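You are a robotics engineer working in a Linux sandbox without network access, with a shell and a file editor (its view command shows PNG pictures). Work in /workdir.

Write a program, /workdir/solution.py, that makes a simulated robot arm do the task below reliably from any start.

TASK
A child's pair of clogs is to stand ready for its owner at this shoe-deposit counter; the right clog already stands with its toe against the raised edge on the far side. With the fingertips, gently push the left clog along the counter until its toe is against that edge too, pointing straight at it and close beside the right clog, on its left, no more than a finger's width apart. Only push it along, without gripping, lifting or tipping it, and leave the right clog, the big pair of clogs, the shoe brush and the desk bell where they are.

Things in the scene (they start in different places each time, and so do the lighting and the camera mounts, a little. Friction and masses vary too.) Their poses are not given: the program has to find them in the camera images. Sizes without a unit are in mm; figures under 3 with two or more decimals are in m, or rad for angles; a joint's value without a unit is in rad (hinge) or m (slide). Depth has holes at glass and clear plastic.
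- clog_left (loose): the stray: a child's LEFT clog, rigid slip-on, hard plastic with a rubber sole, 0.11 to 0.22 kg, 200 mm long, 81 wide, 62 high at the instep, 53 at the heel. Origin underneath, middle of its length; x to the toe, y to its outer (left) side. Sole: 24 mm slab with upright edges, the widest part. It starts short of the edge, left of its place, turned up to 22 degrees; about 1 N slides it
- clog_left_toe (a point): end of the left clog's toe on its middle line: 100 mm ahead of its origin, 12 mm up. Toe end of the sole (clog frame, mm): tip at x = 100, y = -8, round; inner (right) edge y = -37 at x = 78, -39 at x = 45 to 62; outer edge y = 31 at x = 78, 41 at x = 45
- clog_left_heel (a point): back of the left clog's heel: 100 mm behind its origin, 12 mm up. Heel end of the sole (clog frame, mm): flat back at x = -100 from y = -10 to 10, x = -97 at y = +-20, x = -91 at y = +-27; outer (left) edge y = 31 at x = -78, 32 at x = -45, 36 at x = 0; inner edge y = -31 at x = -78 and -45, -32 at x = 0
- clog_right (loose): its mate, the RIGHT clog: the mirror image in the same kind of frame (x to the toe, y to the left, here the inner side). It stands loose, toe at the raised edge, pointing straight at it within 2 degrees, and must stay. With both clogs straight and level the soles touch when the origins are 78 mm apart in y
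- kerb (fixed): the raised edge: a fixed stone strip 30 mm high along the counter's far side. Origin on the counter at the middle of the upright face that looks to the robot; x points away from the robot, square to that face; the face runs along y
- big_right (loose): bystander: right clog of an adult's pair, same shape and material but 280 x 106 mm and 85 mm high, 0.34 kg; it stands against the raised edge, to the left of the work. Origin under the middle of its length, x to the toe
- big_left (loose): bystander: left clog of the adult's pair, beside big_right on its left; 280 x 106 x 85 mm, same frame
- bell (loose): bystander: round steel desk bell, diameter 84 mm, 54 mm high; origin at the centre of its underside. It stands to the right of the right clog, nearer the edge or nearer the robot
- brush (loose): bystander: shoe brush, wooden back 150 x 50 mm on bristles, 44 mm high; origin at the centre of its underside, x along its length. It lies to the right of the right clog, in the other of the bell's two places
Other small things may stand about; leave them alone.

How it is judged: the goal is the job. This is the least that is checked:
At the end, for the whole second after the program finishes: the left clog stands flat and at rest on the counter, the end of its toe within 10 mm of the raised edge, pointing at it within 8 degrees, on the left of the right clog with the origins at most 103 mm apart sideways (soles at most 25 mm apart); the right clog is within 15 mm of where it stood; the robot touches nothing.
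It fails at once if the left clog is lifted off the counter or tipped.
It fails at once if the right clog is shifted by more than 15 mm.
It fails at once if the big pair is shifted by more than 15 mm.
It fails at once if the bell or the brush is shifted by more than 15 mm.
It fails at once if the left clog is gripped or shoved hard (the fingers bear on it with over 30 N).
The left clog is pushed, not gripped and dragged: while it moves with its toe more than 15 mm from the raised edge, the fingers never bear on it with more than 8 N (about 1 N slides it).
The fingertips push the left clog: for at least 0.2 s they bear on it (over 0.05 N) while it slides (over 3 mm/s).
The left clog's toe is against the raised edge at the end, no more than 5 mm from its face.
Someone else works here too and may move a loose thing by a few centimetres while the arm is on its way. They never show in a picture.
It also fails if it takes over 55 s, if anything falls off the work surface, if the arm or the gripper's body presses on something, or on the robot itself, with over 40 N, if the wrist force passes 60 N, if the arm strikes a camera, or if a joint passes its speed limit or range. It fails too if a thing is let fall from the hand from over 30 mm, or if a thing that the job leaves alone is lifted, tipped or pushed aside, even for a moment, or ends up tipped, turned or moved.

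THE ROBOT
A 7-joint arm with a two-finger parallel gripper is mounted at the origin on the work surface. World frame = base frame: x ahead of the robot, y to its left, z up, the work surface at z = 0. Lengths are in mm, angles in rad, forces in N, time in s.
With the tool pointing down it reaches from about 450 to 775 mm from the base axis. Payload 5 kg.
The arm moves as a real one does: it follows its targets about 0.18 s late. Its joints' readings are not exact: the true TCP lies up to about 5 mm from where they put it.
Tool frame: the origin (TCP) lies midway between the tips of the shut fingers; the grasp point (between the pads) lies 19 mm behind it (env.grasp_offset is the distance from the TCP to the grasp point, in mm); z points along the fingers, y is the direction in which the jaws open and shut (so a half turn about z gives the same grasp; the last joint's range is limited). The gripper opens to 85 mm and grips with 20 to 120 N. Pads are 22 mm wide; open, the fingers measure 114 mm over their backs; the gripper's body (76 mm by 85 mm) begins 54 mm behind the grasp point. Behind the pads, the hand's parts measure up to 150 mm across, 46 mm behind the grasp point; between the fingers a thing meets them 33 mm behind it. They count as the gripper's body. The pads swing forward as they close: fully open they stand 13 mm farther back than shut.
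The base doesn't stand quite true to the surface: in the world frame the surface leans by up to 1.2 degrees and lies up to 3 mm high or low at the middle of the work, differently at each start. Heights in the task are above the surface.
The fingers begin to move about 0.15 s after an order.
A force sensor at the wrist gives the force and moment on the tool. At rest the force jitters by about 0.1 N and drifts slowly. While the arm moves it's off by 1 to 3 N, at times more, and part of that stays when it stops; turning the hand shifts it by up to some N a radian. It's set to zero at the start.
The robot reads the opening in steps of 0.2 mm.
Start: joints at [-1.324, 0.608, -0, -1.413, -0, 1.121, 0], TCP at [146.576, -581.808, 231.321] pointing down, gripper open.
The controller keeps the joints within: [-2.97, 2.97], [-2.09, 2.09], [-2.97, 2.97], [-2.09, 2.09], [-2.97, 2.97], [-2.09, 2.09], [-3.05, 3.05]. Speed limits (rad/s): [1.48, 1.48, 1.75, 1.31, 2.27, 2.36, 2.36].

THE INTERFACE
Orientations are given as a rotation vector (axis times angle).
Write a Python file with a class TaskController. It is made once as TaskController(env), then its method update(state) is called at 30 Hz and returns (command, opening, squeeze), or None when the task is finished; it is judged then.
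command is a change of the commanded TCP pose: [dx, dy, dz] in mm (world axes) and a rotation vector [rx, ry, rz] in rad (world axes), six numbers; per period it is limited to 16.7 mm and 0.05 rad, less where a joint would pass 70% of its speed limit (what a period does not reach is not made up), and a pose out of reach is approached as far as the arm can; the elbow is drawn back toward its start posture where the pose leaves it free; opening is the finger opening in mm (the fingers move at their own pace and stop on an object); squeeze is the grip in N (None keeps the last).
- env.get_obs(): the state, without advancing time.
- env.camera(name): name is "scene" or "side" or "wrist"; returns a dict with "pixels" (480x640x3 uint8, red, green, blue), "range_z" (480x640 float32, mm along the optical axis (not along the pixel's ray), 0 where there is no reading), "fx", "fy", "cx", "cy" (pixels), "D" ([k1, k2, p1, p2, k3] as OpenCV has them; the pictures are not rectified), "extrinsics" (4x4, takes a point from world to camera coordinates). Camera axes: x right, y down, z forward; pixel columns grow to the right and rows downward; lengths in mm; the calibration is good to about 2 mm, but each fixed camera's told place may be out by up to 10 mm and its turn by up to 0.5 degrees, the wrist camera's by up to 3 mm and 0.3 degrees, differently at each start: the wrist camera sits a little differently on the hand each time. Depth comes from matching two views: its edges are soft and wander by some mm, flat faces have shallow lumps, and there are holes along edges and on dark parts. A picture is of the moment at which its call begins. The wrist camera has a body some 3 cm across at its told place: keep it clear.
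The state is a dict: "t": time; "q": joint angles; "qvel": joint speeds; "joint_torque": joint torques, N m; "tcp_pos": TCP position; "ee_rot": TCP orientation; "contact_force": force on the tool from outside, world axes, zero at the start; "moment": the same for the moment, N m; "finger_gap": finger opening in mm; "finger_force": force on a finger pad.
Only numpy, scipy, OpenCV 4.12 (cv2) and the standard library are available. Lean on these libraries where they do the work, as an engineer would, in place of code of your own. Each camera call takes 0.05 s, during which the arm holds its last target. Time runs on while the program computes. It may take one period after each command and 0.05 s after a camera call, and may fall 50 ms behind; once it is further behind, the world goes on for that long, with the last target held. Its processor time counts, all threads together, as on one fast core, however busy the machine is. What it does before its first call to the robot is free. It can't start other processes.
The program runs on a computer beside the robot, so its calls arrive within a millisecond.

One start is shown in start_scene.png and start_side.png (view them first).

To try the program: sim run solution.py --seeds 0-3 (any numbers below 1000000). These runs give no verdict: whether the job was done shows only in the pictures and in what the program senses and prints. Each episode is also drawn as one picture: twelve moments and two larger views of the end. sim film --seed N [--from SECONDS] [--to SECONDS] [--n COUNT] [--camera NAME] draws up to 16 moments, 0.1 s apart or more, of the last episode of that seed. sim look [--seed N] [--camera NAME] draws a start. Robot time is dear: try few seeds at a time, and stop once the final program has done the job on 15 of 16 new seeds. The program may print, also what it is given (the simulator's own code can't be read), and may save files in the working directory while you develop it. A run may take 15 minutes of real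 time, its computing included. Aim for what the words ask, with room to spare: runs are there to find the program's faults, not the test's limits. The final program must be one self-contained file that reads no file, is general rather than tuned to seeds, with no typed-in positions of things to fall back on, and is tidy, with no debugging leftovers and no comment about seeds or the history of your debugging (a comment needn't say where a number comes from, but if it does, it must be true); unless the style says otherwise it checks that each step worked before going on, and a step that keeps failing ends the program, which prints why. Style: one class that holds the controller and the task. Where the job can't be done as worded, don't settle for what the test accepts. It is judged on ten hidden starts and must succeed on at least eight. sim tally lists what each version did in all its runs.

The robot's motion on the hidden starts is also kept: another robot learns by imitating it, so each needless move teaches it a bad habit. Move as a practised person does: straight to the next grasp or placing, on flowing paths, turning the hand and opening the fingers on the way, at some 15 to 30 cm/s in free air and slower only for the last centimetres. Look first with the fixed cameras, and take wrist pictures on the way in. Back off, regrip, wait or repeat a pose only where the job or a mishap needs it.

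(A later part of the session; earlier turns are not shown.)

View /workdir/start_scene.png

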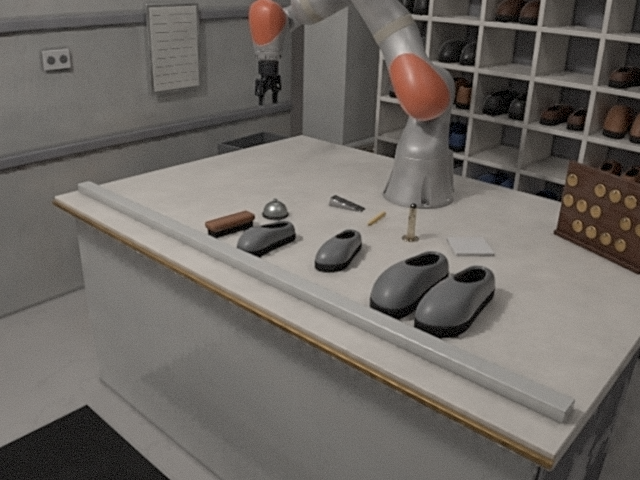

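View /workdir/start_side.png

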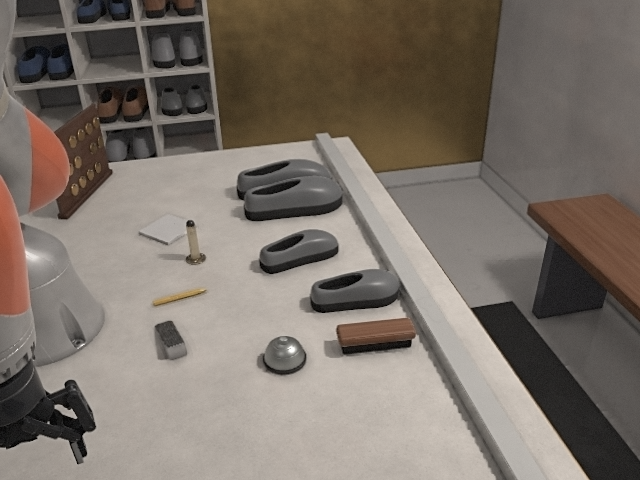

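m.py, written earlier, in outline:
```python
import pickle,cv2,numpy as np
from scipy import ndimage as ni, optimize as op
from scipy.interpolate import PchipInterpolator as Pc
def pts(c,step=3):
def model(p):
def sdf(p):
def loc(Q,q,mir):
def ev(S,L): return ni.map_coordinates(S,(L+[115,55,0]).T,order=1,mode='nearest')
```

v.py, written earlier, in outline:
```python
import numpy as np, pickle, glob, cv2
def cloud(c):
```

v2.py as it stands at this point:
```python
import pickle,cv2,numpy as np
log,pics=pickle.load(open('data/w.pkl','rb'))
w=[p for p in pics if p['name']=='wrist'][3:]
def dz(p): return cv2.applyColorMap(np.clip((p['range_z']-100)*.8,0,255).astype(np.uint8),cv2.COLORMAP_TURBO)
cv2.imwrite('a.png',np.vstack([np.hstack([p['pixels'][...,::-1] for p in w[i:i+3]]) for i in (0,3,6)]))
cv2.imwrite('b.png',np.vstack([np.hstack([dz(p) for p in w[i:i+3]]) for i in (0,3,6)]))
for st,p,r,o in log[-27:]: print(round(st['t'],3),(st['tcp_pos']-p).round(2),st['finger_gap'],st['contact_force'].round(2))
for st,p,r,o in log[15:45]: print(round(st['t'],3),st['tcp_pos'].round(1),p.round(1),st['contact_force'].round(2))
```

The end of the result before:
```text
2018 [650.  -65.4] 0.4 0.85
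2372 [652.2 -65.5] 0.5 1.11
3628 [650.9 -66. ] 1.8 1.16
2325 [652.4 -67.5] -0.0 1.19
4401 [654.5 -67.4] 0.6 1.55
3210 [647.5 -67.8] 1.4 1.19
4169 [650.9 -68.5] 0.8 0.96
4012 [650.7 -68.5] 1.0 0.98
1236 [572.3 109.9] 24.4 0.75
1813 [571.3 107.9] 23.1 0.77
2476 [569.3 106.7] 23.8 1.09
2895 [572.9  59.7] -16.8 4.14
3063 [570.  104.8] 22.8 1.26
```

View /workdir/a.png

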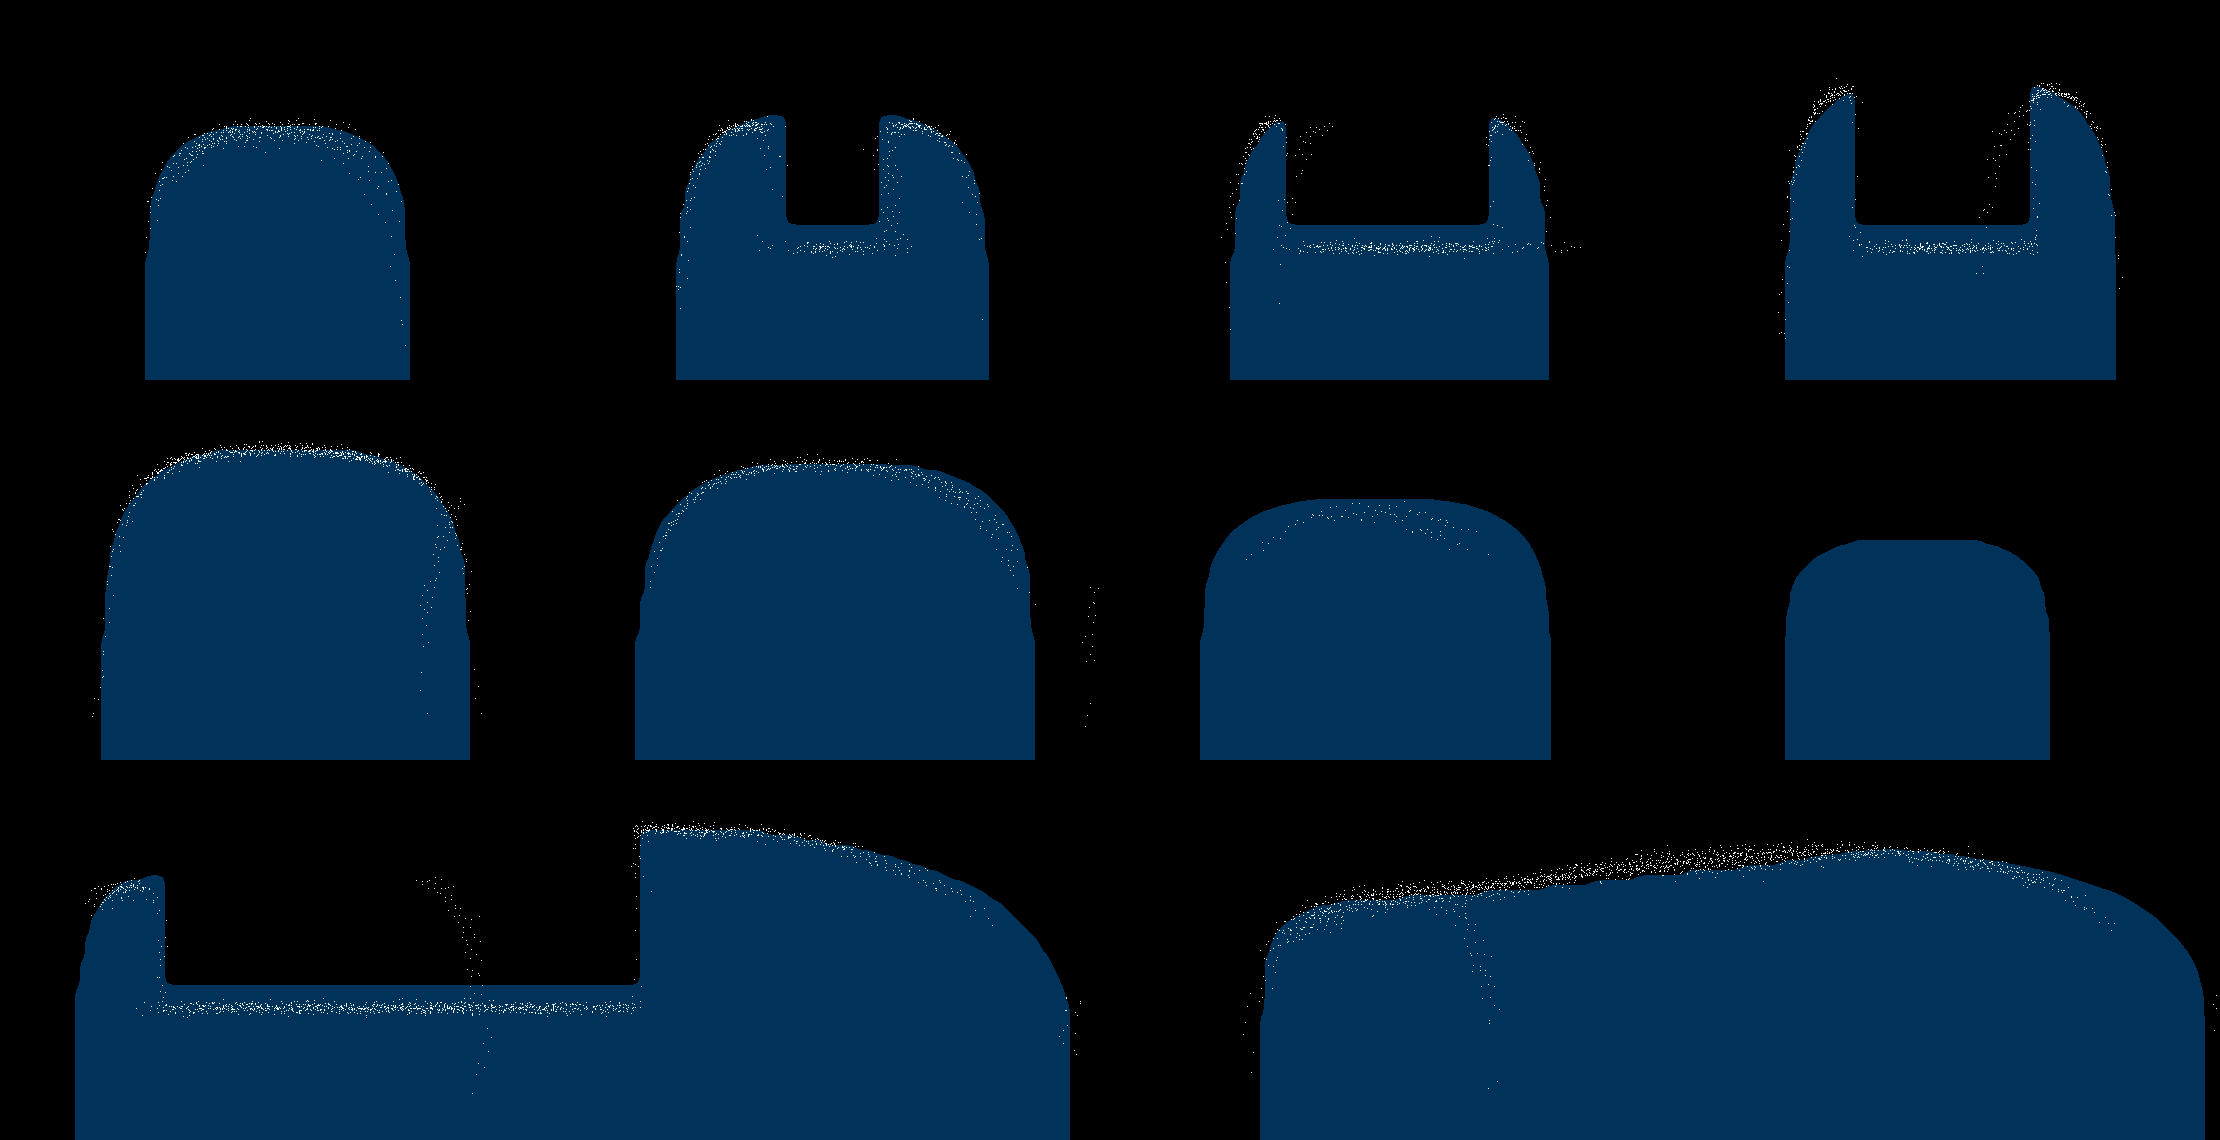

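```bash
cd /workdir; cat > m2.py <<'E'
from m import *
from multiprocessing import Pool
XS=[-100,-97,-91,-78,-45,0,45,62,78,90,97,100]
def outline(p):
    return [10,20,27,31,32,36,41,p[0],31,p[1],p[2],-8],[-10,-20,-27,-31,-31,-32,-39,-39,-37,p[3],p[4],-8.1]
def sdf(p):
    X,Y,Z=np.ogrid[-115:116,-55:56,0:76]
    x=np.clip(X,-100,100); a,b=outline(p); yl=Pc(XS,a)(x);yr=Pc(XS,b)(x)
    H=Pc([-100,-97,-91,-78,-45,0,25,50,75,90,100],[24.1,*p[6:15],24.1])(x)
    n=np.interp(x,[-100,-70,0,75],np.array([p[5],p[15],p[22],p[23]])/5)
    u=abs(Y-(yl+yr)/2)/((yl-yr)/2)
    top=24+(H-24)*np.clip(1-(u/(p[16]/40))**n,0,1)**(1/n)
    occ=(abs(X)<=100)&(u<=1)&(Z<=top)
    hol=(ni.distance_transform_edt(occ)>p[24])|(((X-p[17])/p[18])**2+((Y-p[21])/p[19])**2<1)
    occ&=~(hol&(Z>26))
    d=ni.distance_transform_edt(~occ)-ni.distance_transform_edt(occ); d-=np.sign(d)*.5
    return ni.gaussian_filter(d,.8)
p=np.array([38.5,19,5,-30,-19,14,42,49,51.5,56,62,62,58,50,39,16,39.5,-35,48,20.5,26,0,16,12,4.])
if __name__=='__main__':
    log,pics=pickle.load(open('data/w.pkl','rb'))
    cams=[c for c in pics if c['name']=='wrist'][3:]
    w=[pts(c,2) for c in cams]
    V=[]
    for q0,mir in(([651,-66,0.],-1),([570,106,.405],1)):
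      for i,Q in enumerate(w):
        q=np.array(q0); L=loc(Q,q,mir); Q=Q[(abs(L[:,0])<103)&(abs(L[:,1])<47)&((L[:,0]<90)|(L[:,2]>35)|(mir>0))]
        if len(Q)>2000: V.append([Q,q,mir,i])
    free=[i for i in range(25) if i not in(20,24)]; p0=p.copy()
    for it in range(6):
        with Pool(4) as pl: Ss=pl.map(sdf,[p]+[p+s*np.eye(25)[i]*.7 for i in free for s in(1,-1)])
        S=Ss[0]; J=[];r=[]
        for v in V:
            v[1]=op.least_squares(lambda q:ev(S,loc(v[0],q,v[2])),v[1],loss='cauchy',f_scale=1.5,x_scale=[1,1,.01]).x
            L=loc(v[0],v[1],v[2]); e=ev(S,L); wt=1/np.sqrt(1+(e/1.5)**2)
            Jp=np.array([(ev(Ss[1+2*k],L)-ev(Ss[2+2*k],L))/1.4 for k in range(len(free))]).T*wt[:,None]
            Jq=np.array([(ev(S,loc(v[0],v[1]+d,v[2]))-ev(S,loc(v[0],v[1]-d,v[2]))) for d in np.diag([.5,.5,.005])]).T*wt[:,None]
            J.append(Jp-Jq@np.linalg.lstsq(Jq,Jp,rcond=None)[0]); r.append(e*wt)
        J=np.vstack(J);r=np.concatenate(r); print(r.std())
        if it<5: p[free]-=np.linalg.solve(J.T@J+8*np.eye(len(free)),J.T@r+8*(p-p0)[free])
    print(repr(p.round(1)))
    ims=[c['pixels'][...,::-1].copy() for c in cams]
    for Q,q,mir,i in V:
        print(i,len(Q),q[:2].round(1),np.degrees(q[2]).round(1),np.median(abs(ev(S,loc(Q,q,mir)))).round(2))
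        c=cams[i]; from v import cloud
        P=cloud(c)[0][::7]; m=P[:,2]<12
        for th in(8,4,2,1.5):
            A=np.c_[P[:,0]-580,P[:,1],np.ones(len(P))]; k=np.linalg.lstsq(A[m],P[m,2],rcond=None)[0]; m=abs(P[:,2]-A@k)<th
        a,b=outline(p); o=np.c_[XS+XS[::-1],np.array(a+b[::-1])*mir]; cs,sn=np.cos(q[2]),np.sin(q[2]); o=o@[[cs,sn],[-sn,cs]]+q[:2]
        for h in(0,24):
            W=np.c_[o,(o[:,0]-580)*k[0]+o[:,1]*k[1]+k[2]]+h*np.array([-k[0],-k[1],1]); E=c['extrinsics']
            uv=cv2.projectPoints(W@E[:3,:3].T+E[:3,3],np.zeros(3),np.zeros(3),np.array([[c['fx'],0,c['cx']],[0,c['fy'],c['cy']],[0,0,1]]),c['D'])[0][:,0]
            for x in uv: cv2.circle(ims[i],tuple(x.round().astype(int).tolist()),1,(0,0,255) if h else (0,255,0),-1)
    cv2.imwrite('a.png',np.vstack([np.hstack([ims[i] for i in r]) for r in((2,3,4),(5,6,7))]))
E
time python3 m2.py
```

View /workdir/a.png

```text
0.6220188354167425
0.5978162990068728
0.5920106634711454
0.5897506865020335
0.5884994115479744
0.5871483130358024
array([ 36.6,  19.1,   5. , -29.9, -19. ,  13.5,  40.9,  49.7,  52.4,
        57.1,  61. ,  61.7,  59.2,  50.9,  38.4,  14.8,  38.7, -36.8,
        49. ,  21.7,  26. ,   0.3,  17.7,  10.4,   4. ])
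0 4643 [651.6 -66.2] 0.4 0.6
1 5042 [650.  -66.3] 2.2 0.55
2 7756 [649.6 -66.2] 1.2 0.46
3 4915 [649.4 -67.3] 0.3 0.46
4 8826 [649.1 -67. ] 1.3 0.44
5 7462 [648.6 -67.7] 0.7 0.45
6 2393 [647.8 -76.7] -6.9 0.54
7 9488 [650.5 -68.1] 1.1 0.44
8 9091 [650.6 -68.1] 1.2 0.44
1 2908 [572.4 109.4] 24.5 0.63
2 4337 [571.8 107.7] 23.7 0.63
3 6173 [570.1 106.6] 24.4 0.48
5 6644 [568.  105.6] 24.9 0.55
6 6896 [569.4 104.4] 23.5 0.5

real	2m45.126s
user	8m38.774s
sys	1m3.853s
```

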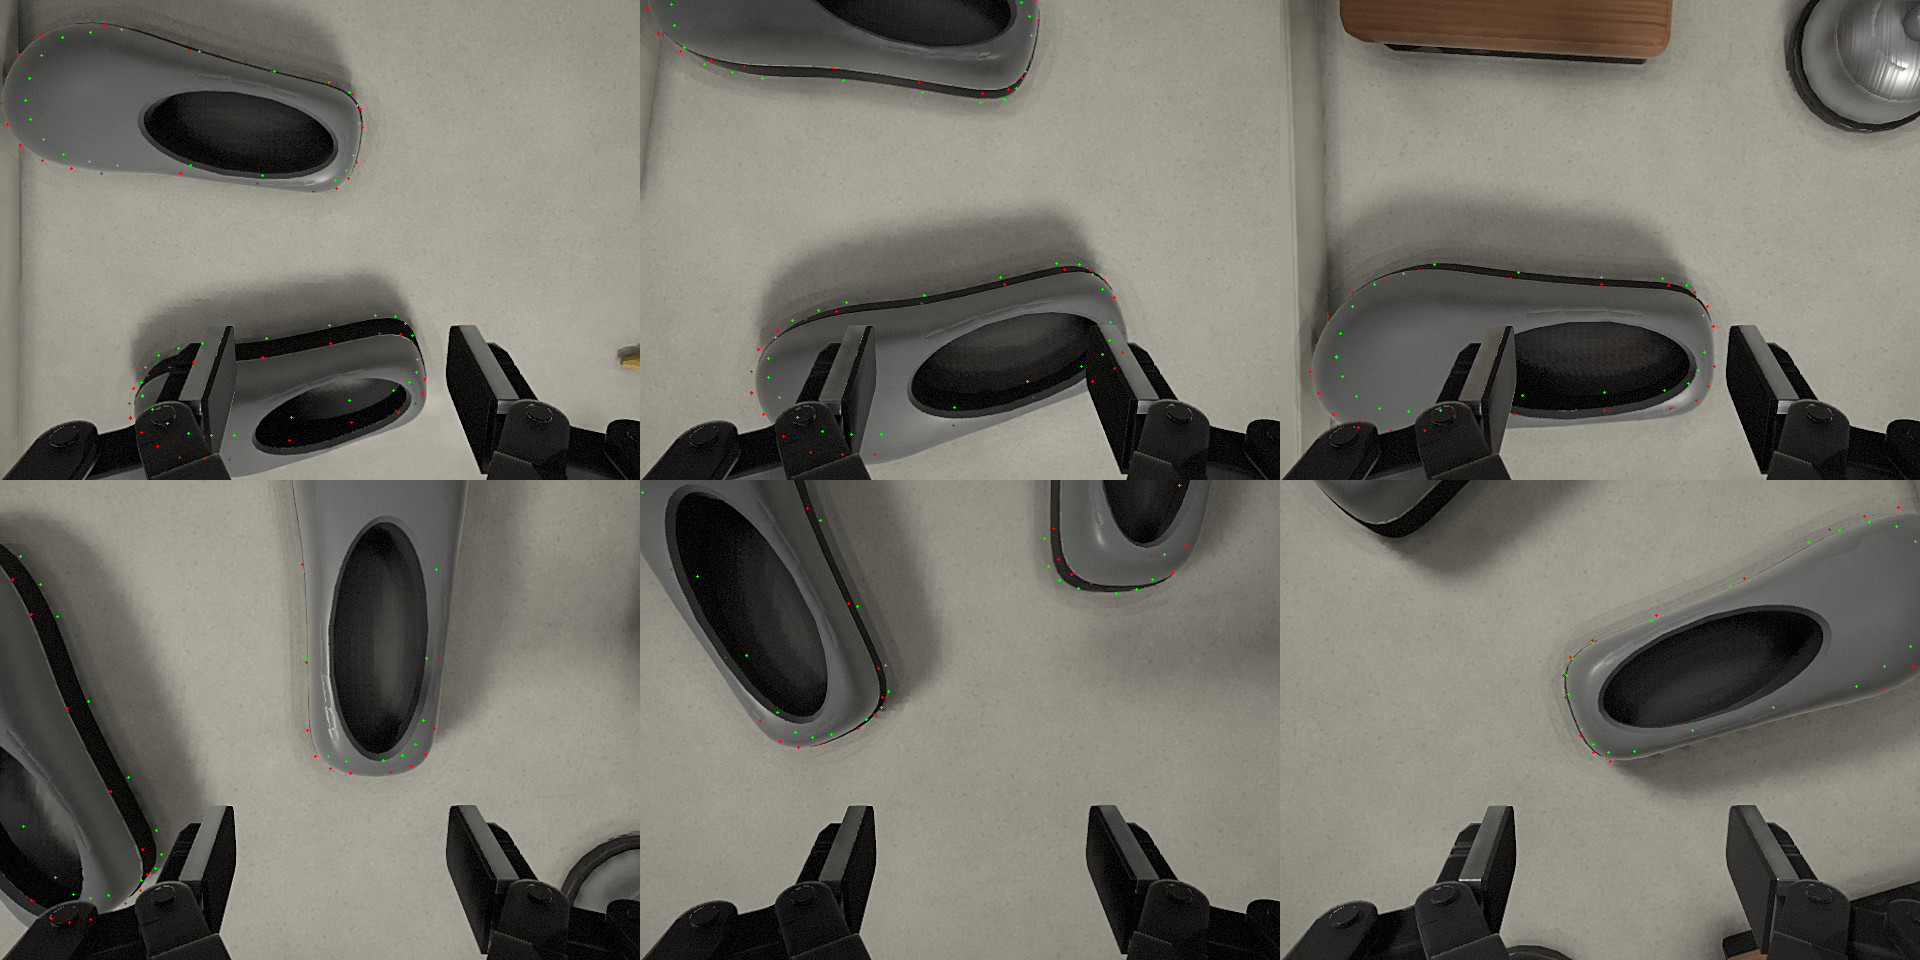

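```bash
cd /workdir; cat > v4.py <<'E'
import pickle,glob,cv2,numpy as np
from v import cloud
from scipy.spatial.transform import Rotation as R
log,pics=pickle.load(open('data/w.pkl','rb'))
cs=[]
for f in sorted(glob.glob('data/c*.pkl')):
    d=pickle.load(open(f,'rb')); c=d['wrist']; c['st']=d['st']; cs.append(c)
w=[c for c in pics if c['name']=='wrist']; cs+=[w[0],w[1],w[4],w[-2],w[-1]]
ims=[]
for c in cs:
    P,col,T=cloud(c); st=c['st']; L=R.from_rotvec(st['ee_rot']).inv().apply(P-st['tcp_pos'])
    z=c['range_z']; g=st['finger_gap']
    m=(L[:,2]<-18)&(L[:,2]>-40)&(abs(L[:,0])<20)&(col.max(1)<90)
    a=L[m&(L[:,1]>0)];b=L[m&(L[:,1]<0)]
    gr=c['pixels'].mean(2); row=gr[365:385].mean(0); dk=np.where(row<25)[0]; l=dk[dk<335].max(); r=dk[dk>335].min()
    print(z[z>0].min().round(),round(g),'y',((np.median(a[:,1])+np.median(b[:,1]))/2).round(2),(np.median(a[:,1])).round(1),'x',np.percentile(L[m,0],[50,80,90]).round(1),'rgb',l,r,round(((l+r)/2-c['cx'])/c['fx']*122-5.7,2), np.argmax(gr[:,l-25:l-3].min(1)[250:]<40)+250)
    im=np.zeros((400,400,3),np.uint8); m=(L[:,2]<15)&(L[:,2]>-80)&(abs(L[:,0])<45)
    im[((L[m,2]+82)*4).astype(int),((L[m,0]+50)*4).astype(int)]=255; cv2.rectangle(im,(156,178),(244,328),(0,0,255)); ims.append(im)
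cv2.imwrite('a.png',np.vstack([np.hstack(ims[:4]),np.hstack(ims[-4:])]))
E
python3 v4.py
```

View /workdir/a.png

```text
84.0 85 y -0.2 43.0 x [ 7.6 11.5 11.9] rgb 193 485 -1.06 333
87.0 85 y -0.04 43.3 x [5.3 9.1 9.5] rgb 196 485 -0.7 338
86.0 85 y 0.93 44.0 x [ 5.4  9.6 10. ] rgb 196 487 -0.46 339
86.0 85 y -2.22 41.1 x [ 6.2 10.2 10.6] rgb 187 477 -2.75 336
81.0 85 y 0.54 43.4 x [ 9.2 13.5 13.9] rgb 197 484 -0.7 323
83.0 85 y -0.07 43.2 x [ 7.6 11.7 12. ] rgb 168 481 -4.55 345
86.0 85 y 0.86 44.0 x [ 5.6  9.7 10.1] rgb 197 486 -0.46 338
86.0 85 y 0.39 43.8 x [ 5.9  9.8 10.2] rgb 197 486 -0.46 338
86.0 85 y 0.86 43.7 x [ 5.3  9.6 10. ] rgb 174 487 -3.11 250
Traceback (most recent call last):
  File "/workdir/v4.py", line 15, in <module>
    gr=c['pixels'].mean(2); row=gr[365:385].mean(0); dk=np.where(row<25)[0]; l=dk[dk<335].max(); r=dk[dk>335].min()
                                                                                                   ~~~~~~~~~~~~~~^^
ValueError: zero-size array to reduction operation minimum which has no identity
```

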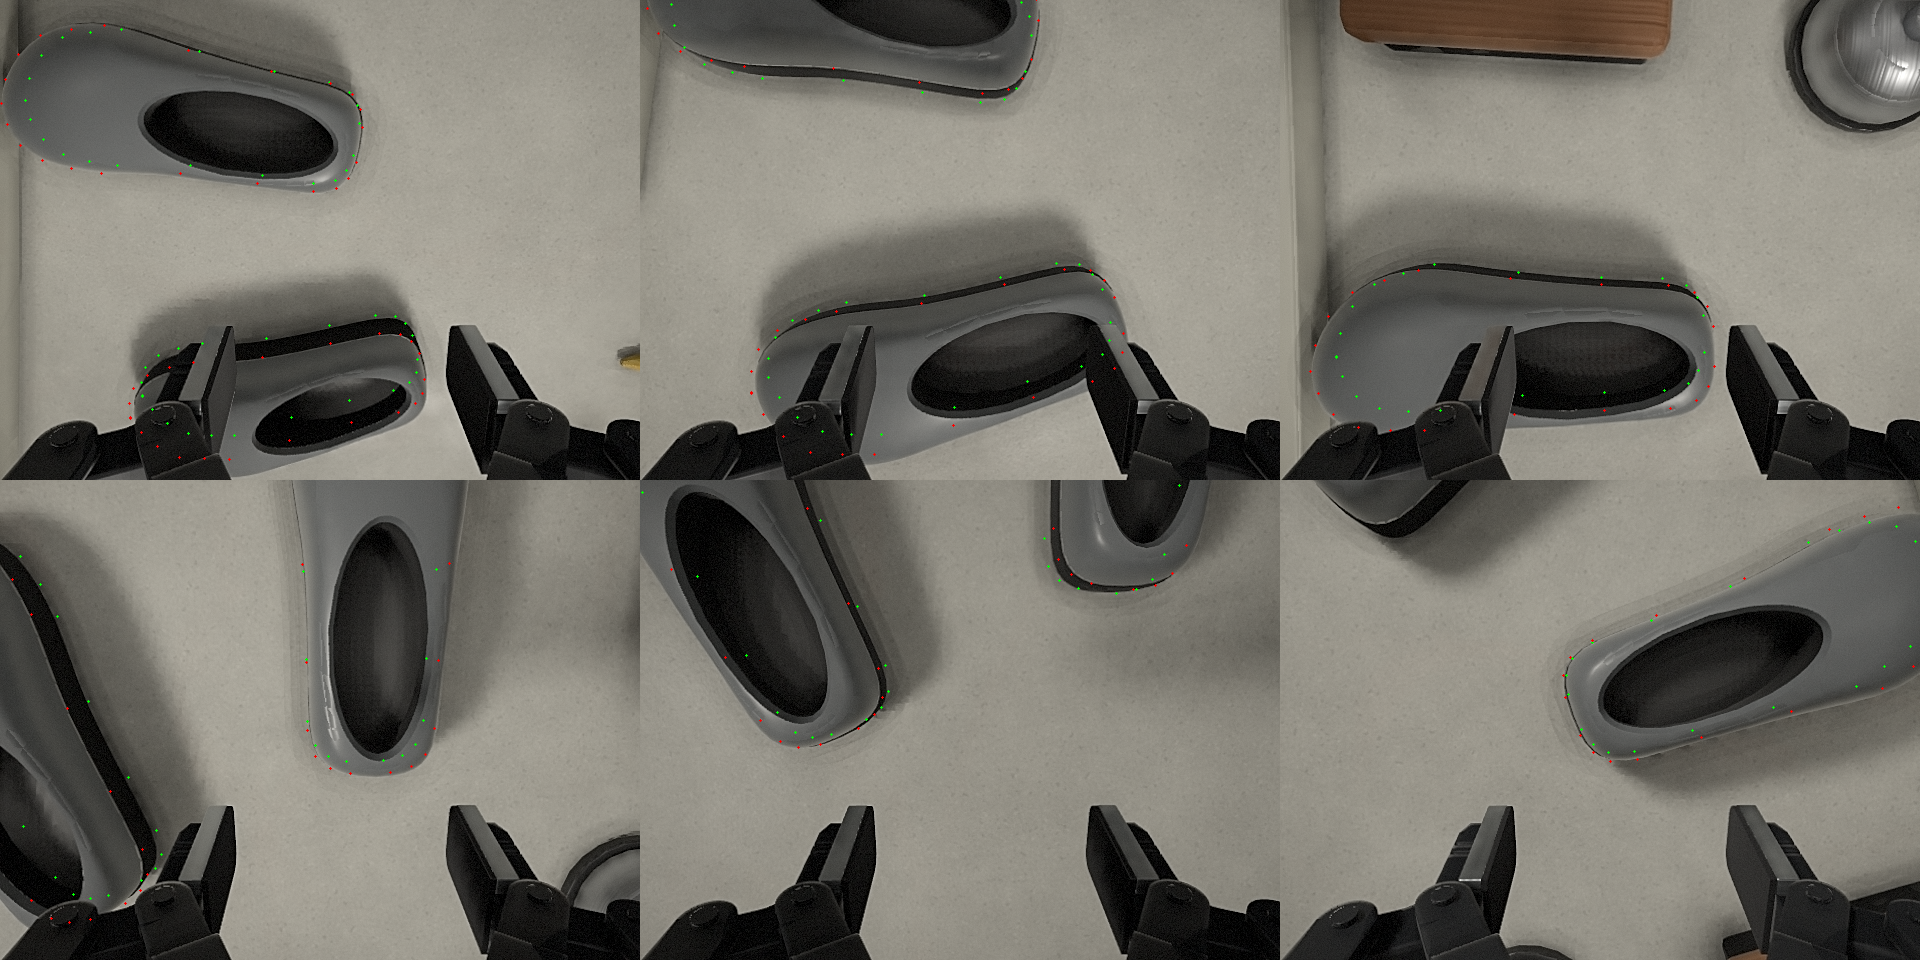

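```bash
cd /workdir; cat > solution.py <<'E'
"""Push a child's left clog up to the raised edge, close beside its mate.

Two strokes are made with the tips of the parted fingers, both steered by the wrist
camera: one on the clog's outer side, which straightens it and brings it in line with
its place, and one on its heel, which ends when the toe is felt to meet the edge.

Lengths are in mm, angles in rad.  A planar pose is (x, y, yaw).  A hand pose is
(x, y, z, heading, tilt, opening): the point midway between the leading edges of the
fingertips, the direction those edges face, how far the hand leans back from them,
and the finger opening.
"""
from collections import deque

import cv2
import numpy as np
from scipy import ndimage
from scipy.interpolate import BSpline, PchipInterpolator
from scipy.optimize import least_squares
from scipy.spatial.transform import Rotation

PERIOD = 1 / 30
LEFT, RIGHT = 1, -1             # sign of y in each clog's shape

# The left clog in its own frame: edges of the sole, and the upper as arches along x.
SOLE_X = [-100, -97, -91, -78, -45, 0, 45, 62, 78, 90, 97, 100]
SOLE_OUTER = [10, 20, 27, 31, 32, 36, 41, 37, 31, 19, 5, -7.9]
SOLE_INNER = [-10, -20, -27, -31, -31, -32, -39, -39, -37, -30, -19, -8.1]
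SOLE_TOP = 24
UPPER_X = [-100, -97, -91, -78, -45, 0, 25, 50, 75, 90, 100]
UPPER_TOP = [24, 41, 49.7, 52.4, 57, 61, 61.7, 59.2, 51, 38.4, 24]
UPPER_SQUARENESS = ([-100, -70, 0, 75], [2.7, 3.0, 3.5, 2.1])
MOUTH_X, MOUTH_HALF_LENGTH, MOUTH_HALF_WIDTH = -36.8, 49, 21.7
FOOTBED, SHELL = 26, 4
SHAPE_ORIGIN = np.array([115, 55, 0])   # the clog's origin in its distance grid
TOE = 100
KERB_HEIGHT = 30

# The job.
SPACING = 88                    # between the origins: the soles are then 10 mm apart
MAX_SPACING = 97
MAX_SKEW = np.radians(5)
MAX_SHORTFALL = 4               # of the left toe behind the right one
ATTEMPTS = 3
TIME_LIMIT = 50

# The hand.
PAD_HALF_WIDTH = 11
WRIST_TO_TCP = 300
MIN_WRIST_RADIUS = 428          # nearer the base the elbow runs out of travel
TIP_HEIGHT = 11                 # the fingertips bear on the sole
SIDE_OPENING, HEEL_OPENING = 70, 28
SIDE_TILT = np.radians(8)       # keeps the knuckles off the upper
SIDE_CONTACT = np.array([4, 36.5, np.radians(-84)])     # the hand in the clog's frame
HEEL_CONTACT = np.array([-99, 0, 0])

# Motion (mm/s, mm/s^2) and force (N).
FREE_SPEED, NEAR_SPEED, PUSH_SPEED, MEET_SPEED, CREEP_SPEED = 290, 170, 70, 35, 11
SPEED_UP, SLOW_DOWN, PUSH_SLOW_DOWN = 500, 170, 80
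TURN_LEVER = 130                # mm of path that a radian of turning counts for
PIVOT_AHEAD = 50                # pushed at the heel, the clog turns about this point
TOUCH_FORCE, JAM_FORCE = 2.5, 9


class TaskController:
    def __init__(self, env):
        self.env = env
        self.shape = self.clog_distance_grid()
        self.rays = {}
        self.state = None
        self.hand = None            # commanded hand pose
        self.sent = None            # commanded TCP position and rotation
        self.mount_error = np.zeros(3)
        self.counter = None         # the plane z = a x + b y + c
        self.kerb_yaw = None
        self.clogs = {}
        self.seen_at = {LEFT: -np.inf, RIGHT: -np.inf}
        self.pictured_at = -np.inf
        self.owed_time = 0.0
        self.steps = self.run()

    def update(self, state):
        self.state = state
        return next(self.steps, None)

    # ------------------------------------------------------------------ the task

    def run(self):
        self.sent = self.state["tcp_pos"].copy(), Rotation.from_rotvec(self.state["ee_rot"])
        self.hand = self.measured_hand(self.state)
        try:
            self.calibrate_wrist_camera()
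            self.survey()
            yield from self.place_clog()
        except RuntimeError as reason:
            print(f"Stopped: {reason}.")
            if self.counter is not None and self.hand[2] < 80:
                yield from self.withdraw()

    def place_clog(self):
        for _ in range(ATTEMPTS):
            _, aside, skew = self.misplacement(self.clogs[LEFT])
            if aside > 6 or (aside > -3 and abs(skew) > MAX_SKEW):
                yield from self.reach_down_to(SIDE_CONTACT, SIDE_TILT, SIDE_OPENING)
                yield from self.push_side()
                yield from self.go_round_to_heel()
            else:
                yield from self.reach_down_to(HEEL_CONTACT, 0, HEEL_OPENING)
            touched = yield from self.push_heel()
            yield from self.withdraw()
            fault = self.inspect(touched)
            if fault is None:
                return
            print(f"Not yet in place: {fault}.")
        raise RuntimeError(f"the clog is still not in place after {ATTEMPTS} attempts")

    def place(self):
        """The left clog's goal: level with its mate and square to the kerb."""
        return self.compose([*self.clogs[RIGHT][:2], self.kerb_yaw], [0, SPACING, 0])

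    def misplacement(self, pose):
        """How far a pose is ahead of, to the left of and turned from the goal."""
        return self.relative(self.place(), pose)

    def reach_down_to(self, contact, tilt, opening):
        """Come over the clogs, watching them, and down until the tips meet the sole."""
        start, began = self.hand.copy(), self.state["t"]

        def route(clog):
            meet = self.hand_at(clog, contact, TIP_HEIGHT, tilt, opening)
            low = self.hand_at(clog, self.compose(contact, [-24, 0, 0]), TIP_HEIGHT, tilt, opening)
            high = low + [0, 0, 170, 0, 0, 0]
            via = (start + high) / 2
            radius = (np.hypot(*start[:2]) + np.hypot(*high[:2])) / 2
            via[:2] *= radius / np.hypot(*via[:2]) + np.hypot(*(high - start)[:2]) / 4000
            via[2] = max(start[2], high[2])
            return [start, via, high, low, meet]

        def watch():
            self.watch(0.3 if self.hand[2] > 120 else 0.15)
            if self.hand[2] < 90 and min(self.seen_at.values()) < began:
                raise RuntimeError("the wrist camera did not find both clogs on the way in")

        yield from self.travel(route, FREE_SPEED, 0, MEET_SPEED, watch)

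    def push_side(self):
        """Slide the clog across until it is in line with its place, straightening it."""
        speed, rest_force = MEET_SPEED, self.state["contact_force"]
        while True:
            self.watch(0.15)
            clog = self.carried_clog(rest_force)
            ahead, aside, skew = self.misplacement(clog)
            if aside < 0.5:
                return
            speed, step = self.pace(speed, PUSH_SPEED, aside, 15, PUSH_SLOW_DOWN)
            step = min(step, aside)
            turn = np.clip(-skew / max(aside - 15, 12), -1 / 110, 1 / 110) * step
            # The clog goes the way the fingers face, but is kept short of the kerb.
            slant = np.clip(skew + np.radians(8), 0, 0.5) if ahead < -50 else 0
            moved = self.compose(self.place(), [ahead + np.tan(slant) * step, aside - step, skew + turn])
            yield self.carry(clog, moved, SIDE_CONTACT, SIDE_TILT)

    def go_round_to_heel(self):
        """Leave the clog's side and swing round the corner of its heel."""
        start = self.hand.copy()
        here = self.relative(self.carried_clog(), start[[0, 1, 3]])

        def route(clog):
            return [self.hand_at(clog, here, TIP_HEIGHT, start[4], start[5]),
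                    self.hand_at(clog, here + [-8, 20, 0], 18, start[4], start[5]),
                    self.hand_at(clog, [-100, 62, np.radians(-58)], 22, 0, HEEL_OPENING),
                    self.hand_at(clog, [-128, 18, np.radians(-8)], 16, 0, HEEL_OPENING),
                    self.hand_at(clog, HEEL_CONTACT + [-19, 0, 0], TIP_HEIGHT, 0, HEEL_OPENING),
                    self.hand_at(clog, HEEL_CONTACT, TIP_HEIGHT, 0, HEEL_OPENING)]

        self.clogs[LEFT] = self.carried_clog()
        yield from self.travel(route, NEAR_SPEED, 15, MEET_SPEED, lambda: self.watch(0.25))

    def push_heel(self):
        """Steer the clog up to the kerb; tells whether its toe was felt to arrive."""
        speed, rest_force = MEET_SPEED, self.state["contact_force"]
        forward = np.array([np.cos(self.kerb_yaw), np.sin(self.kerb_yaw), 0])
        resistance = deque(maxlen=15)
        while True:
            creeping = self.misplacement(self.carried_clog())[0] > -7
            if not creeping:
                self.watch(0.15)
            clog = self.carried_clog(None if creeping else rest_force)
            ahead, aside, skew = self.misplacement(clog)
            resistance.append(-self.state["contact_force"] @ forward)
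            if creeping and resistance[-1] > np.median(resistance) + TOUCH_FORCE:
                return True
            if ahead > 15:
                return False
            speed, step = self.pace(speed, PUSH_SPEED, -ahead - 6, CREEP_SPEED, PUSH_SLOW_DOWN)
            # Aim the pivot at its line, and straighten up as the kerb comes near.
            stray = aside + PIVOT_AHEAD * np.sin(skew)
            aim = np.clip(-stray / 70, -0.07, 0.07) * np.clip((-ahead - 25) / 40, 0, 1)
            turn = np.clip((aim - skew) / 30, -1 / 250, 1 / 250) * step * (not creeping)
            crab = np.clip(-stray / 50, -0.06, 0.06) * step
            moved = self.compose(clog, [step, crab - PIVOT_AHEAD * turn, turn])
            yield self.carry(clog, moved, HEEL_CONTACT, 0)

    def withdraw(self):
        """Draw the fingers back from the clog and up to where both clogs are in view."""
        start = self.hand.copy()
        back = -np.array([np.cos(start[3]), np.sin(start[3]), 0, 0, 0, 0])
        up = np.array([0, 0, 110, 0, 0, 0])
        eased = start + 2.5 * back
        yield self.command(eased)
        route = [eased, start + 22 * back, start + 22 * back + up]
        yield from self.travel(lambda _: route, NEAR_SPEED, 30, 25)
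        for _ in range(8):
            yield self.command(self.hand)

    def inspect(self, touched):
        """Say what is wrong with the result, or None if nothing is."""
        self.watch(0)
        if self.seen_at[LEFT] < self.pictured_at:
            raise RuntimeError("the left clog is not to be seen where it was pushed")
        ahead, aside, skew = self.misplacement(self.clogs[LEFT])
        report = (f"{SPACING + aside:.0f} mm from its mate's middle, {ahead:+.0f} mm ahead of it, "
                  f"turned {np.degrees(skew):+.1f} degrees")
        if not touched or ahead < -MAX_SHORTFALL:
            return f"the toe has not reached the edge ({report})"
        if SPACING + aside > MAX_SPACING or abs(skew) > MAX_SKEW:
            return f"the clog is {report}"
        print(f"Done: the clog is against the edge, {report}.")
        return None

    # -------------------------------------------------------------------- motion

    def travel(self, route, top_speed, speed, end_speed, watch=None):
        """Follow a spline whose control poses, route(clog), move with the left clog."""
        anchor = self.clogs[LEFT].copy()
        count = len(route(anchor))
        knots = np.r_[0, 0, np.linspace(0, 1, count - 1), 1, 1]
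        grid, u = np.linspace(0, 1, 200), 0.0
        while u < 1:
            if watch:
                watch()
                self.check_progress()
            shift = self.clogs[LEFT] - anchor
            size = np.linalg.norm(shift * [1, 1, TURN_LEVER])
            anchor += shift * min(0.25, 4 / max(size, 1e-6))
            spline = BSpline(knots, np.array(route(anchor)), 2)
            links = np.diff(spline(grid)[:, :5], axis=0) * [1, 1, 1, TURN_LEVER, TURN_LEVER]
            length = np.r_[0, np.cumsum(np.linalg.norm(links, axis=1))]
            done = np.interp(u, grid, length)
            # Near the clog, let the route catch up with it before going on down.
            limit = top_speed * (0.25 if size > 10 and length[-1] - done < 160 else 1)
            speed, step = self.pace(speed, limit, length[-1] - done, end_speed, SLOW_DOWN)
            u = np.interp(done + step, length, grid)
            yield self.command(spline(u))

    def pace(self, speed, top_speed, remaining, end_speed, braking):
        """The next speed and step; time lost to pictures is made up over a few steps."""
        extra = min(self.owed_time, 0.5 * PERIOD)
        self.owed_time -= extra
        dt = PERIOD + extra
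        wanted = min(top_speed, np.sqrt(end_speed ** 2 + 2 * braking * max(remaining, 0)))
        speed = np.clip(wanted, speed - 2 * SPEED_UP * dt, speed + SPEED_UP * dt)
        return speed, speed * dt

    def carried_clog(self, rest_force=None):
        """Where the pushed clog will be once the arm has caught up with its target."""
        if rest_force is not None:
            self.check_progress()
            if np.linalg.norm(self.state["contact_force"] - rest_force) > JAM_FORCE:
                raise RuntimeError("the clog does not slide freely")
            if self.state["t"] - self.seen_at[LEFT] > 1:
                raise RuntimeError("the wrist camera lost sight of the clog during a push")
        return self.compose(self.hand[[0, 1, 3]], self.clog_from_hand)

    def carry(self, clog, moved, contact, tilt):
        """Move the hand as the clog is to move, never turning far off the face it pushes."""
        held = self.relative(clog, self.hand[[0, 1, 3]])
        twist = held[2] - contact[2]
        if abs(twist) > np.radians(9) and twist * (moved[2] - clog[2]) > 0:
            moved = np.array([*moved[:2], clog[2]])
        pose = self.hand_at(moved, held, TIP_HEIGHT, tilt, self.hand[5])
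        pose[2] = self.hand[2] + np.clip(pose[2] - self.hand[2], -0.3, 0.3)
        return self.command(pose)

    def check_progress(self):
        if self.state["t"] > TIME_LIMIT:
            raise RuntimeError("time is running out")

    def hand_at(self, clog, pose, height, tilt, opening):
        """Hand pose from a pose in the clog's frame, leaning forward if near the base."""
        x, y, heading = self.compose(clog, pose)
        outward = np.cos(heading - np.arctan2(y, x))
        if outward > 0.5:
            room = np.hypot(x, y) - PAD_HALF_WIDTH * outward - MIN_WRIST_RADIUS
            tilt = min(tilt, room / (WRIST_TO_TCP * outward))
        return np.array([x, y, self.counter @ [x, y, 1] + height, heading, tilt, opening])

    @staticmethod
    def tip_in_tool(opening):
        return np.array([PAD_HALF_WIDTH, 0, -13 * (opening / 85) ** 2.7])

    def measured_hand(self, state):
        rotation = Rotation.from_rotvec(state["ee_rot"])
        tip = state["tcp_pos"] + rotation.apply(self.tip_in_tool(state["finger_gap"]))
        heading, pitch, _ = rotation.as_euler("ZYX")
        return np.array([*tip, heading, -pitch, state["finger_gap"]])

    def command(self, hand):
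        rotation = Rotation.from_euler("ZYX", [hand[3], -hand[4], np.pi])
        position = hand[:3] - rotation.apply(self.tip_in_tool(hand[5]))
        change = np.r_[position - self.sent[0], (rotation * self.sent[1].inv()).as_rotvec()]
        self.hand, self.sent = np.array(hand), (position, rotation)
        return change, float(hand[5]), 20.0

    @staticmethod
    def compose(frame, pose):
        c, s = np.cos(frame[2]), np.sin(frame[2])
        return np.array(frame) + [c * pose[0] - s * pose[1], s * pose[0] + c * pose[1], pose[2]]

    @staticmethod
    def relative(frame, pose):
        c, s = np.cos(frame[2]), np.sin(frame[2])
        dx, dy, turn = np.subtract(pose, frame)
        return np.array([c * dx + s * dy, c * dy - s * dx, turn])

    # ---------------------------------------------------------------- perception

    def calibrate_wrist_camera(self):
        """The open finger pads, whose place is known, show how the camera sits."""
        state = self.env.get_obs()
        tool = Rotation.from_rotvec(state["ee_rot"]).inv()
        points = tool.apply(self.cloud("wrist", 2, 0.1) - state["tcp_pos"])
        pads = points[(abs(points[:, 2] + 29) < 11) & (abs(points[:, 0]) < 20)]
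        one, other = pads[pads[:, 1] > 0, 1], pads[pads[:, 1] < 0, 1]
        if min(len(one), len(other)) > 50:
            error = [np.percentile(pads[:, 0], 80) - PAD_HALF_WIDTH, (np.median(one) + np.median(other)) / 2, 0]
            self.mount_error = np.clip(error, -4, 4)

    def survey(self):
        """Find the counter, the kerb's direction and both clogs with the side camera."""
        points = self.cloud("side", 2, 0.2)
        points = points[(np.hypot(points[:, 0], points[:, 1]) < 950) & (points[:, 0] > 250)
                        & (abs(points[:, 1]) < 500) & (abs(points[:, 2] - 40) < 80)]
        counter = self.fit_plane(points, np.zeros(3), (25, 12, 6, 4))
        if counter is None:
            raise RuntimeError("the side camera does not show the counter")
        points = self.level(points, counter)

        raised = points[points[:, 2] > 38]
        cells = ((raised[:, :2] - raised[:, :2].min(0)) // 6).astype(int)
        plan = np.zeros(cells.max(0) + 1, bool)
        plan[tuple(cells.T)] = True
        labels = ndimage.label(plan, np.ones((3, 3)))[0][tuple(cells.T)]
        found = []
        for label in np.flatnonzero(np.bincount(labels) > 40):
            blob = raised[labels == label]
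            if 48 < np.percentile(blob[:, 2], 95) < 72 and 110 < np.ptp(blob[:, 0]) < 230:
                guess = np.r_[(blob[:, :2].min(0) + blob[:, :2].max(0)) / 2, 0]
                pose = self.fit_clog(points, self.search_clog(points, guess, LEFT), LEFT, 4)
                if pose is not None:
                    found.append(pose)
        if len(found) != 2:
            raise RuntimeError(f"the side camera shows {len(found)} child's clogs, not two")
        right, left = sorted(found, key=lambda pose: pose[1])
        self.clogs = {LEFT: left, RIGHT: right}

        # The kerb's near face: the first points at half its height, strip by strip.
        face = points[(abs(points[:, 0] - right[0] - TOE) < 35) & (abs(points[:, 2] - KERB_HEIGHT / 2) < 10)]
        strips = [strip for y in np.arange(-500, 500, 40)
                  if len(strip := face[abs(face[:, 1] - y) < 20]) > 4]
        if len(strips) < 6:
            raise RuntimeError("no raised edge is seen at the right clog's toe")
        x, y, _ = np.array([np.median(strip, axis=0) for strip in strips]).T
        line = least_squares(lambda k: k[0] * y + k[1] - x, [0, np.median(x)], loss="cauchy", f_scale=2)
        self.kerb_yaw = -np.arctan(line.x[0])
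        self.counter = counter

    def watch(self, interval):
        """At most once in the interval, take a wrist picture and update what it shows."""
        now = self.state["t"]
        if now - self.pictured_at < interval or np.hypot(*(self.hand[:2] - self.clogs[LEFT][:2])) > 330:
            return
        state = self.env.get_obs()
        self.pictured_at = now
        self.owed_time = 0.05
        rotation = Rotation.from_rotvec(state["ee_rot"])
        points = self.cloud("wrist", 5, 0.35) - rotation.apply(self.mount_error)
        in_tool = (points - state["tcp_pos"]) @ rotation.as_matrix()
        points = points[(in_tool[:, 2] > 3) | (in_tool[:, 0] > np.where(in_tool[:, 2] > -55, 14, 25))]
        counter = self.fit_plane(points, self.counter, (15, 5, 2))
        if counter is not None:
            self.counter = counter
        points = self.level(points, self.counter)

        hand = self.measured_hand(state)[[0, 1, 3]]
        for side in (LEFT, RIGHT):
            own = points[abs(self.distance(points, self.clogs[-side], -side)) > 4]
            pose = self.fit_clog(own, self.clogs[side], side, 2)
            if pose is None and (side == LEFT or self.hand[2] > 90):
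                pose = self.fit_clog(own, self.search_clog(own, self.clogs[side], side), side, 2)
            if pose is not None:
                self.clogs[side], self.seen_at[side] = pose, now
                if side == LEFT:
                    self.clog_from_hand = self.relative(hand, pose)

    def cloud(self, name, stride, min_facing):
        """World points from a camera, without the smeared ones behind depth edges."""
        shot = self.env.camera(name)
        depth = shot["range_z"][::stride, ::stride]
        if (name, stride) not in self.rays:
            matrix = np.array([[shot["fx"], 0, shot["cx"]], [0, shot["fy"], shot["cy"]], [0, 0, 1]])
            pixels = stride * np.dstack(np.indices(depth.shape, np.float32)[::-1]).reshape(-1, 1, 2)
            rays = cv2.undistortPoints(pixels, matrix, np.asarray(shot["D"])).reshape(*depth.shape, 2)
            self.rays[name, stride] = np.dstack([rays, np.ones_like(depth)])
        points = self.rays[name, stride] * np.where(depth > 0, depth, np.nan)[..., None]
        normals = np.cross(np.gradient(points, axis=0), np.gradient(points, axis=1))
        facing = abs((normals * points).sum(2))
        keep = facing > min_facing * np.linalg.norm(normals, axis=2) * np.linalg.norm(points, axis=2)
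        extrinsics = np.asarray(shot["extrinsics"])
        return (points[keep] - extrinsics[:3, 3]) @ extrinsics[:3, :3]

    @staticmethod
    def fit_plane(points, plane, tolerances):
        """Refine a plane on the points ever closer to it; None if there are too few."""
        points = points[::max(1, len(points) // 3000)]
        terms = np.c_[points[:, :2], np.ones(len(points))]
        for tolerance in tolerances:
            near = abs(terms @ plane - points[:, 2]) < tolerance
            if near.sum() < 300:
                return None
            plane = np.linalg.lstsq(terms[near], points[near, 2], rcond=None)[0]
        return plane

    @staticmethod
    def level(points, plane):
        """Points as their foot on the plane and their height above it."""
        height = points[:, 2] - points[:, :2] @ plane[:2] - plane[2]
        return np.c_[points[:, :2] + np.outer(height, plane[:2]), height]

    @staticmethod
    def clog_distance_grid():
        """Signed distance to the left clog's surface, on a 1 mm grid."""
        x, y, z = np.ogrid[-115:116, -55:56, 0:76]
        along = np.clip(x, -TOE, TOE)
        outer = PchipInterpolator(SOLE_X, SOLE_OUTER)(along)
        inner = PchipInterpolator(SOLE_X, SOLE_INNER)(along)
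        across = abs(2 * y - outer - inner) / (outer - inner)
        power = np.interp(along, *UPPER_SQUARENESS)
        arch = np.clip(1 - (across / 0.97) ** power, 0, 1) ** (1 / power)
        top = SOLE_TOP + (PchipInterpolator(UPPER_X, UPPER_TOP)(along) - SOLE_TOP) * arch
        solid = (abs(x) <= TOE) & (across <= 1) & (z <= top)
        mouth = np.hypot((x - MOUTH_X) / MOUTH_HALF_LENGTH, y / MOUTH_HALF_WIDTH) < 1
        solid &= ~((mouth | (ndimage.distance_transform_edt(solid) > SHELL)) & (z > FOOTBED))
        distance = ndimage.distance_transform_edt(~solid) - ndimage.distance_transform_edt(solid)
        return ndimage.gaussian_filter(distance - 0.5 * np.sign(distance), 0.8)

    @staticmethod
    def in_clog(points, pose, side):
        """Coordinates (3, ..., n) of points in the frame of a clog at one pose or many."""
        x, y, yaw = np.moveaxis(np.asarray(pose), -1, 0)[..., None]
        dx, dy = points[:, 0] - x, points[:, 1] - y
        c, s = np.cos(yaw), np.sin(yaw)
        return np.array(np.broadcast_arrays(c * dx + s * dy, side * (c * dy - s * dx), points[:, 2]))

    def distance(self, points, pose, side):
        cells = (self.in_clog(points, pose, side).T + SHAPE_ORIGIN).T
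        return ndimage.map_coordinates(self.shape, cells, order=1, mode="nearest")

    def search_clog(self, points, guess, side):
        """The pose, within some centimetres of the guess, that explains most points."""
        x, y, z = self.in_clog(points, guess, side)
        points = points[(abs(x) < 150) & (abs(y) < 95) & (z > 10) & (z < 70)]
        points = points[::max(1, len(points) // 150)]
        poses = guess + np.mgrid[-48:49:8, -48:49:8, -0.45:0.46:0.15].reshape(3, -1).T
        return poses[np.minimum(abs(self.distance(points, poses, side)), 7).sum(1).argmin()]

    def fit_clog(self, points, pose, side, noise):
        """Refine a clog's pose; None unless enough of it is seen and it fits its shape."""
        for margin in (14, 4):
            x, y, z = self.in_clog(points, pose, side)
            near = points[(abs(x) < TOE + margin) & (abs(y) < 40 + margin) & (z > 8) & (z < 75)]
            if len(near) < 120:
                return None
            near = near[::max(1, len(near) // 700)]
            start = np.array(pose)
            pose = start + least_squares(
                lambda change: self.distance(near, start + change, side), np.zeros(3), loss="soft_l1",
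                f_scale=noise / 2, x_scale=[10, 10, 0.1], ftol=1e-3, max_nfev=10).x
        x, y, _ = self.in_clog(points, pose, side)
        covered = (abs(x) < TOE - 8) & (abs(y) < 28)
        fits = abs(self.distance(points[covered], pose, side)) < 1.5 * noise
        if fits.sum() < 100 or fits.mean() < 0.85:
            return None
        if np.ptp(x[covered][fits]) < 60 or np.ptp(y[covered][fits]) < 40:
            return None
        return pose
E
cat > off.py <<'E'
import pickle,glob,time,numpy as np,solution as S
class Env:
    def camera(s,n): return s.d[n]
    def get_obs(s): return s.d['st']
e=Env(); t=time.time(); c=S.TaskController(e); print(time.time()-t)
np.set_printoptions(precision=1,suppress=True)
for f in sorted(glob.glob('data/c*.pkl')):
    e.d=pickle.load(open(f,'rb')); c.rays={}; t=time.process_time()
    try:
        c.calibrate_wrist_camera(); c.survey()
        print(c.mount_error,c.clogs[1]*[1,1,57.3],c.clogs[-1]*[1,1,57.3],round(c.kerb_yaw*57.3,2),c.misplacement(c.clogs[1])*[1,1,57.3],round(time.process_time()-t,2))
        P=c.level(c.cloud('side',1,.25),c.counter); B=P[(P[:,2]>15)&(P[:,2]<90)&(P[:,0]>480)&(P[:,0]<700)&(abs(P[:,1])<500)]; x,y,z=c.in_clog(B,c.clogs[1],1); print('   gap',np.percentile(y[(y>70)&(abs(x)<55)],2)-36)
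    except RuntimeError as r: print(r)
log,pics=pickle.load(open('data/w.pkl','rb'))
e.d={'side':pics[0]}; c.rays={}; c.survey(); print(c.clogs[1]*[1,1,57.3],c.clogs[-1]*[1,1,57.3],c.kerb_yaw*57.3)
c.mount_error=np.array([-1.3,.7,0])
for p in pics[2:-2]:
    e.d={'wrist':p,'st':p['st']}; c.state=p['st']; c.hand=c.measured_hand(c.state); t=time.process_time(); c.watch(0)
    print(round(c.state['t'],1),c.hand[:3],[(c.clogs[k]*[1,1,57.3],c.seen_at[k]==c.state['t']) for k in(1,-1)],round(time.process_time()-t,3))
e.d={'side':pics[-2]}; c.survey(); print(c.clogs[1]*[1,1,57.3],c.clogs[-1]*[1,1,57.3])
E
OMP_NUM_THREADS=1 python3 off.py
```

```text
1.8436496257781982
[ 0.6 -0.1  0. ] [526.3 -27.7   8. ] [ 647.5 -217.1    0.8] -0.1 [-121.6  101.2    8.1] 0.36
   gap 168.94981377241402
the side camera shows 0 child's clogs, not two
the side camera shows 1 child's clogs, not two
[-0.6 -2.5  0. ] [548.3  -4.3  22.4] [ 653.  -181.6    0.8] -0.07 [-104.9   89.1   22.4] 0.31
   gap 179.93727629274042
the side camera shows 1 child's clogs, not two
the side camera shows 0 child's clogs, not two
Traceback (most recent call last):
  File "/workdir/off.py", line 15, in <module>
    e.d={'side':pics[0]}; c.rays={}; c.survey(); print(c.clogs[1]*[1,1,57.3],c.clogs[-1]*[1,1,57.3],c.kerb_yaw*57.3)
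                                     ~~~~~~~~^^
  File "/workdir/solution.py", line 362, in survey
    raise RuntimeError(f"the side camera shows {len(found)} child's clogs, not two")
RuntimeError: the side camera shows 1 child's clogs, not two
```

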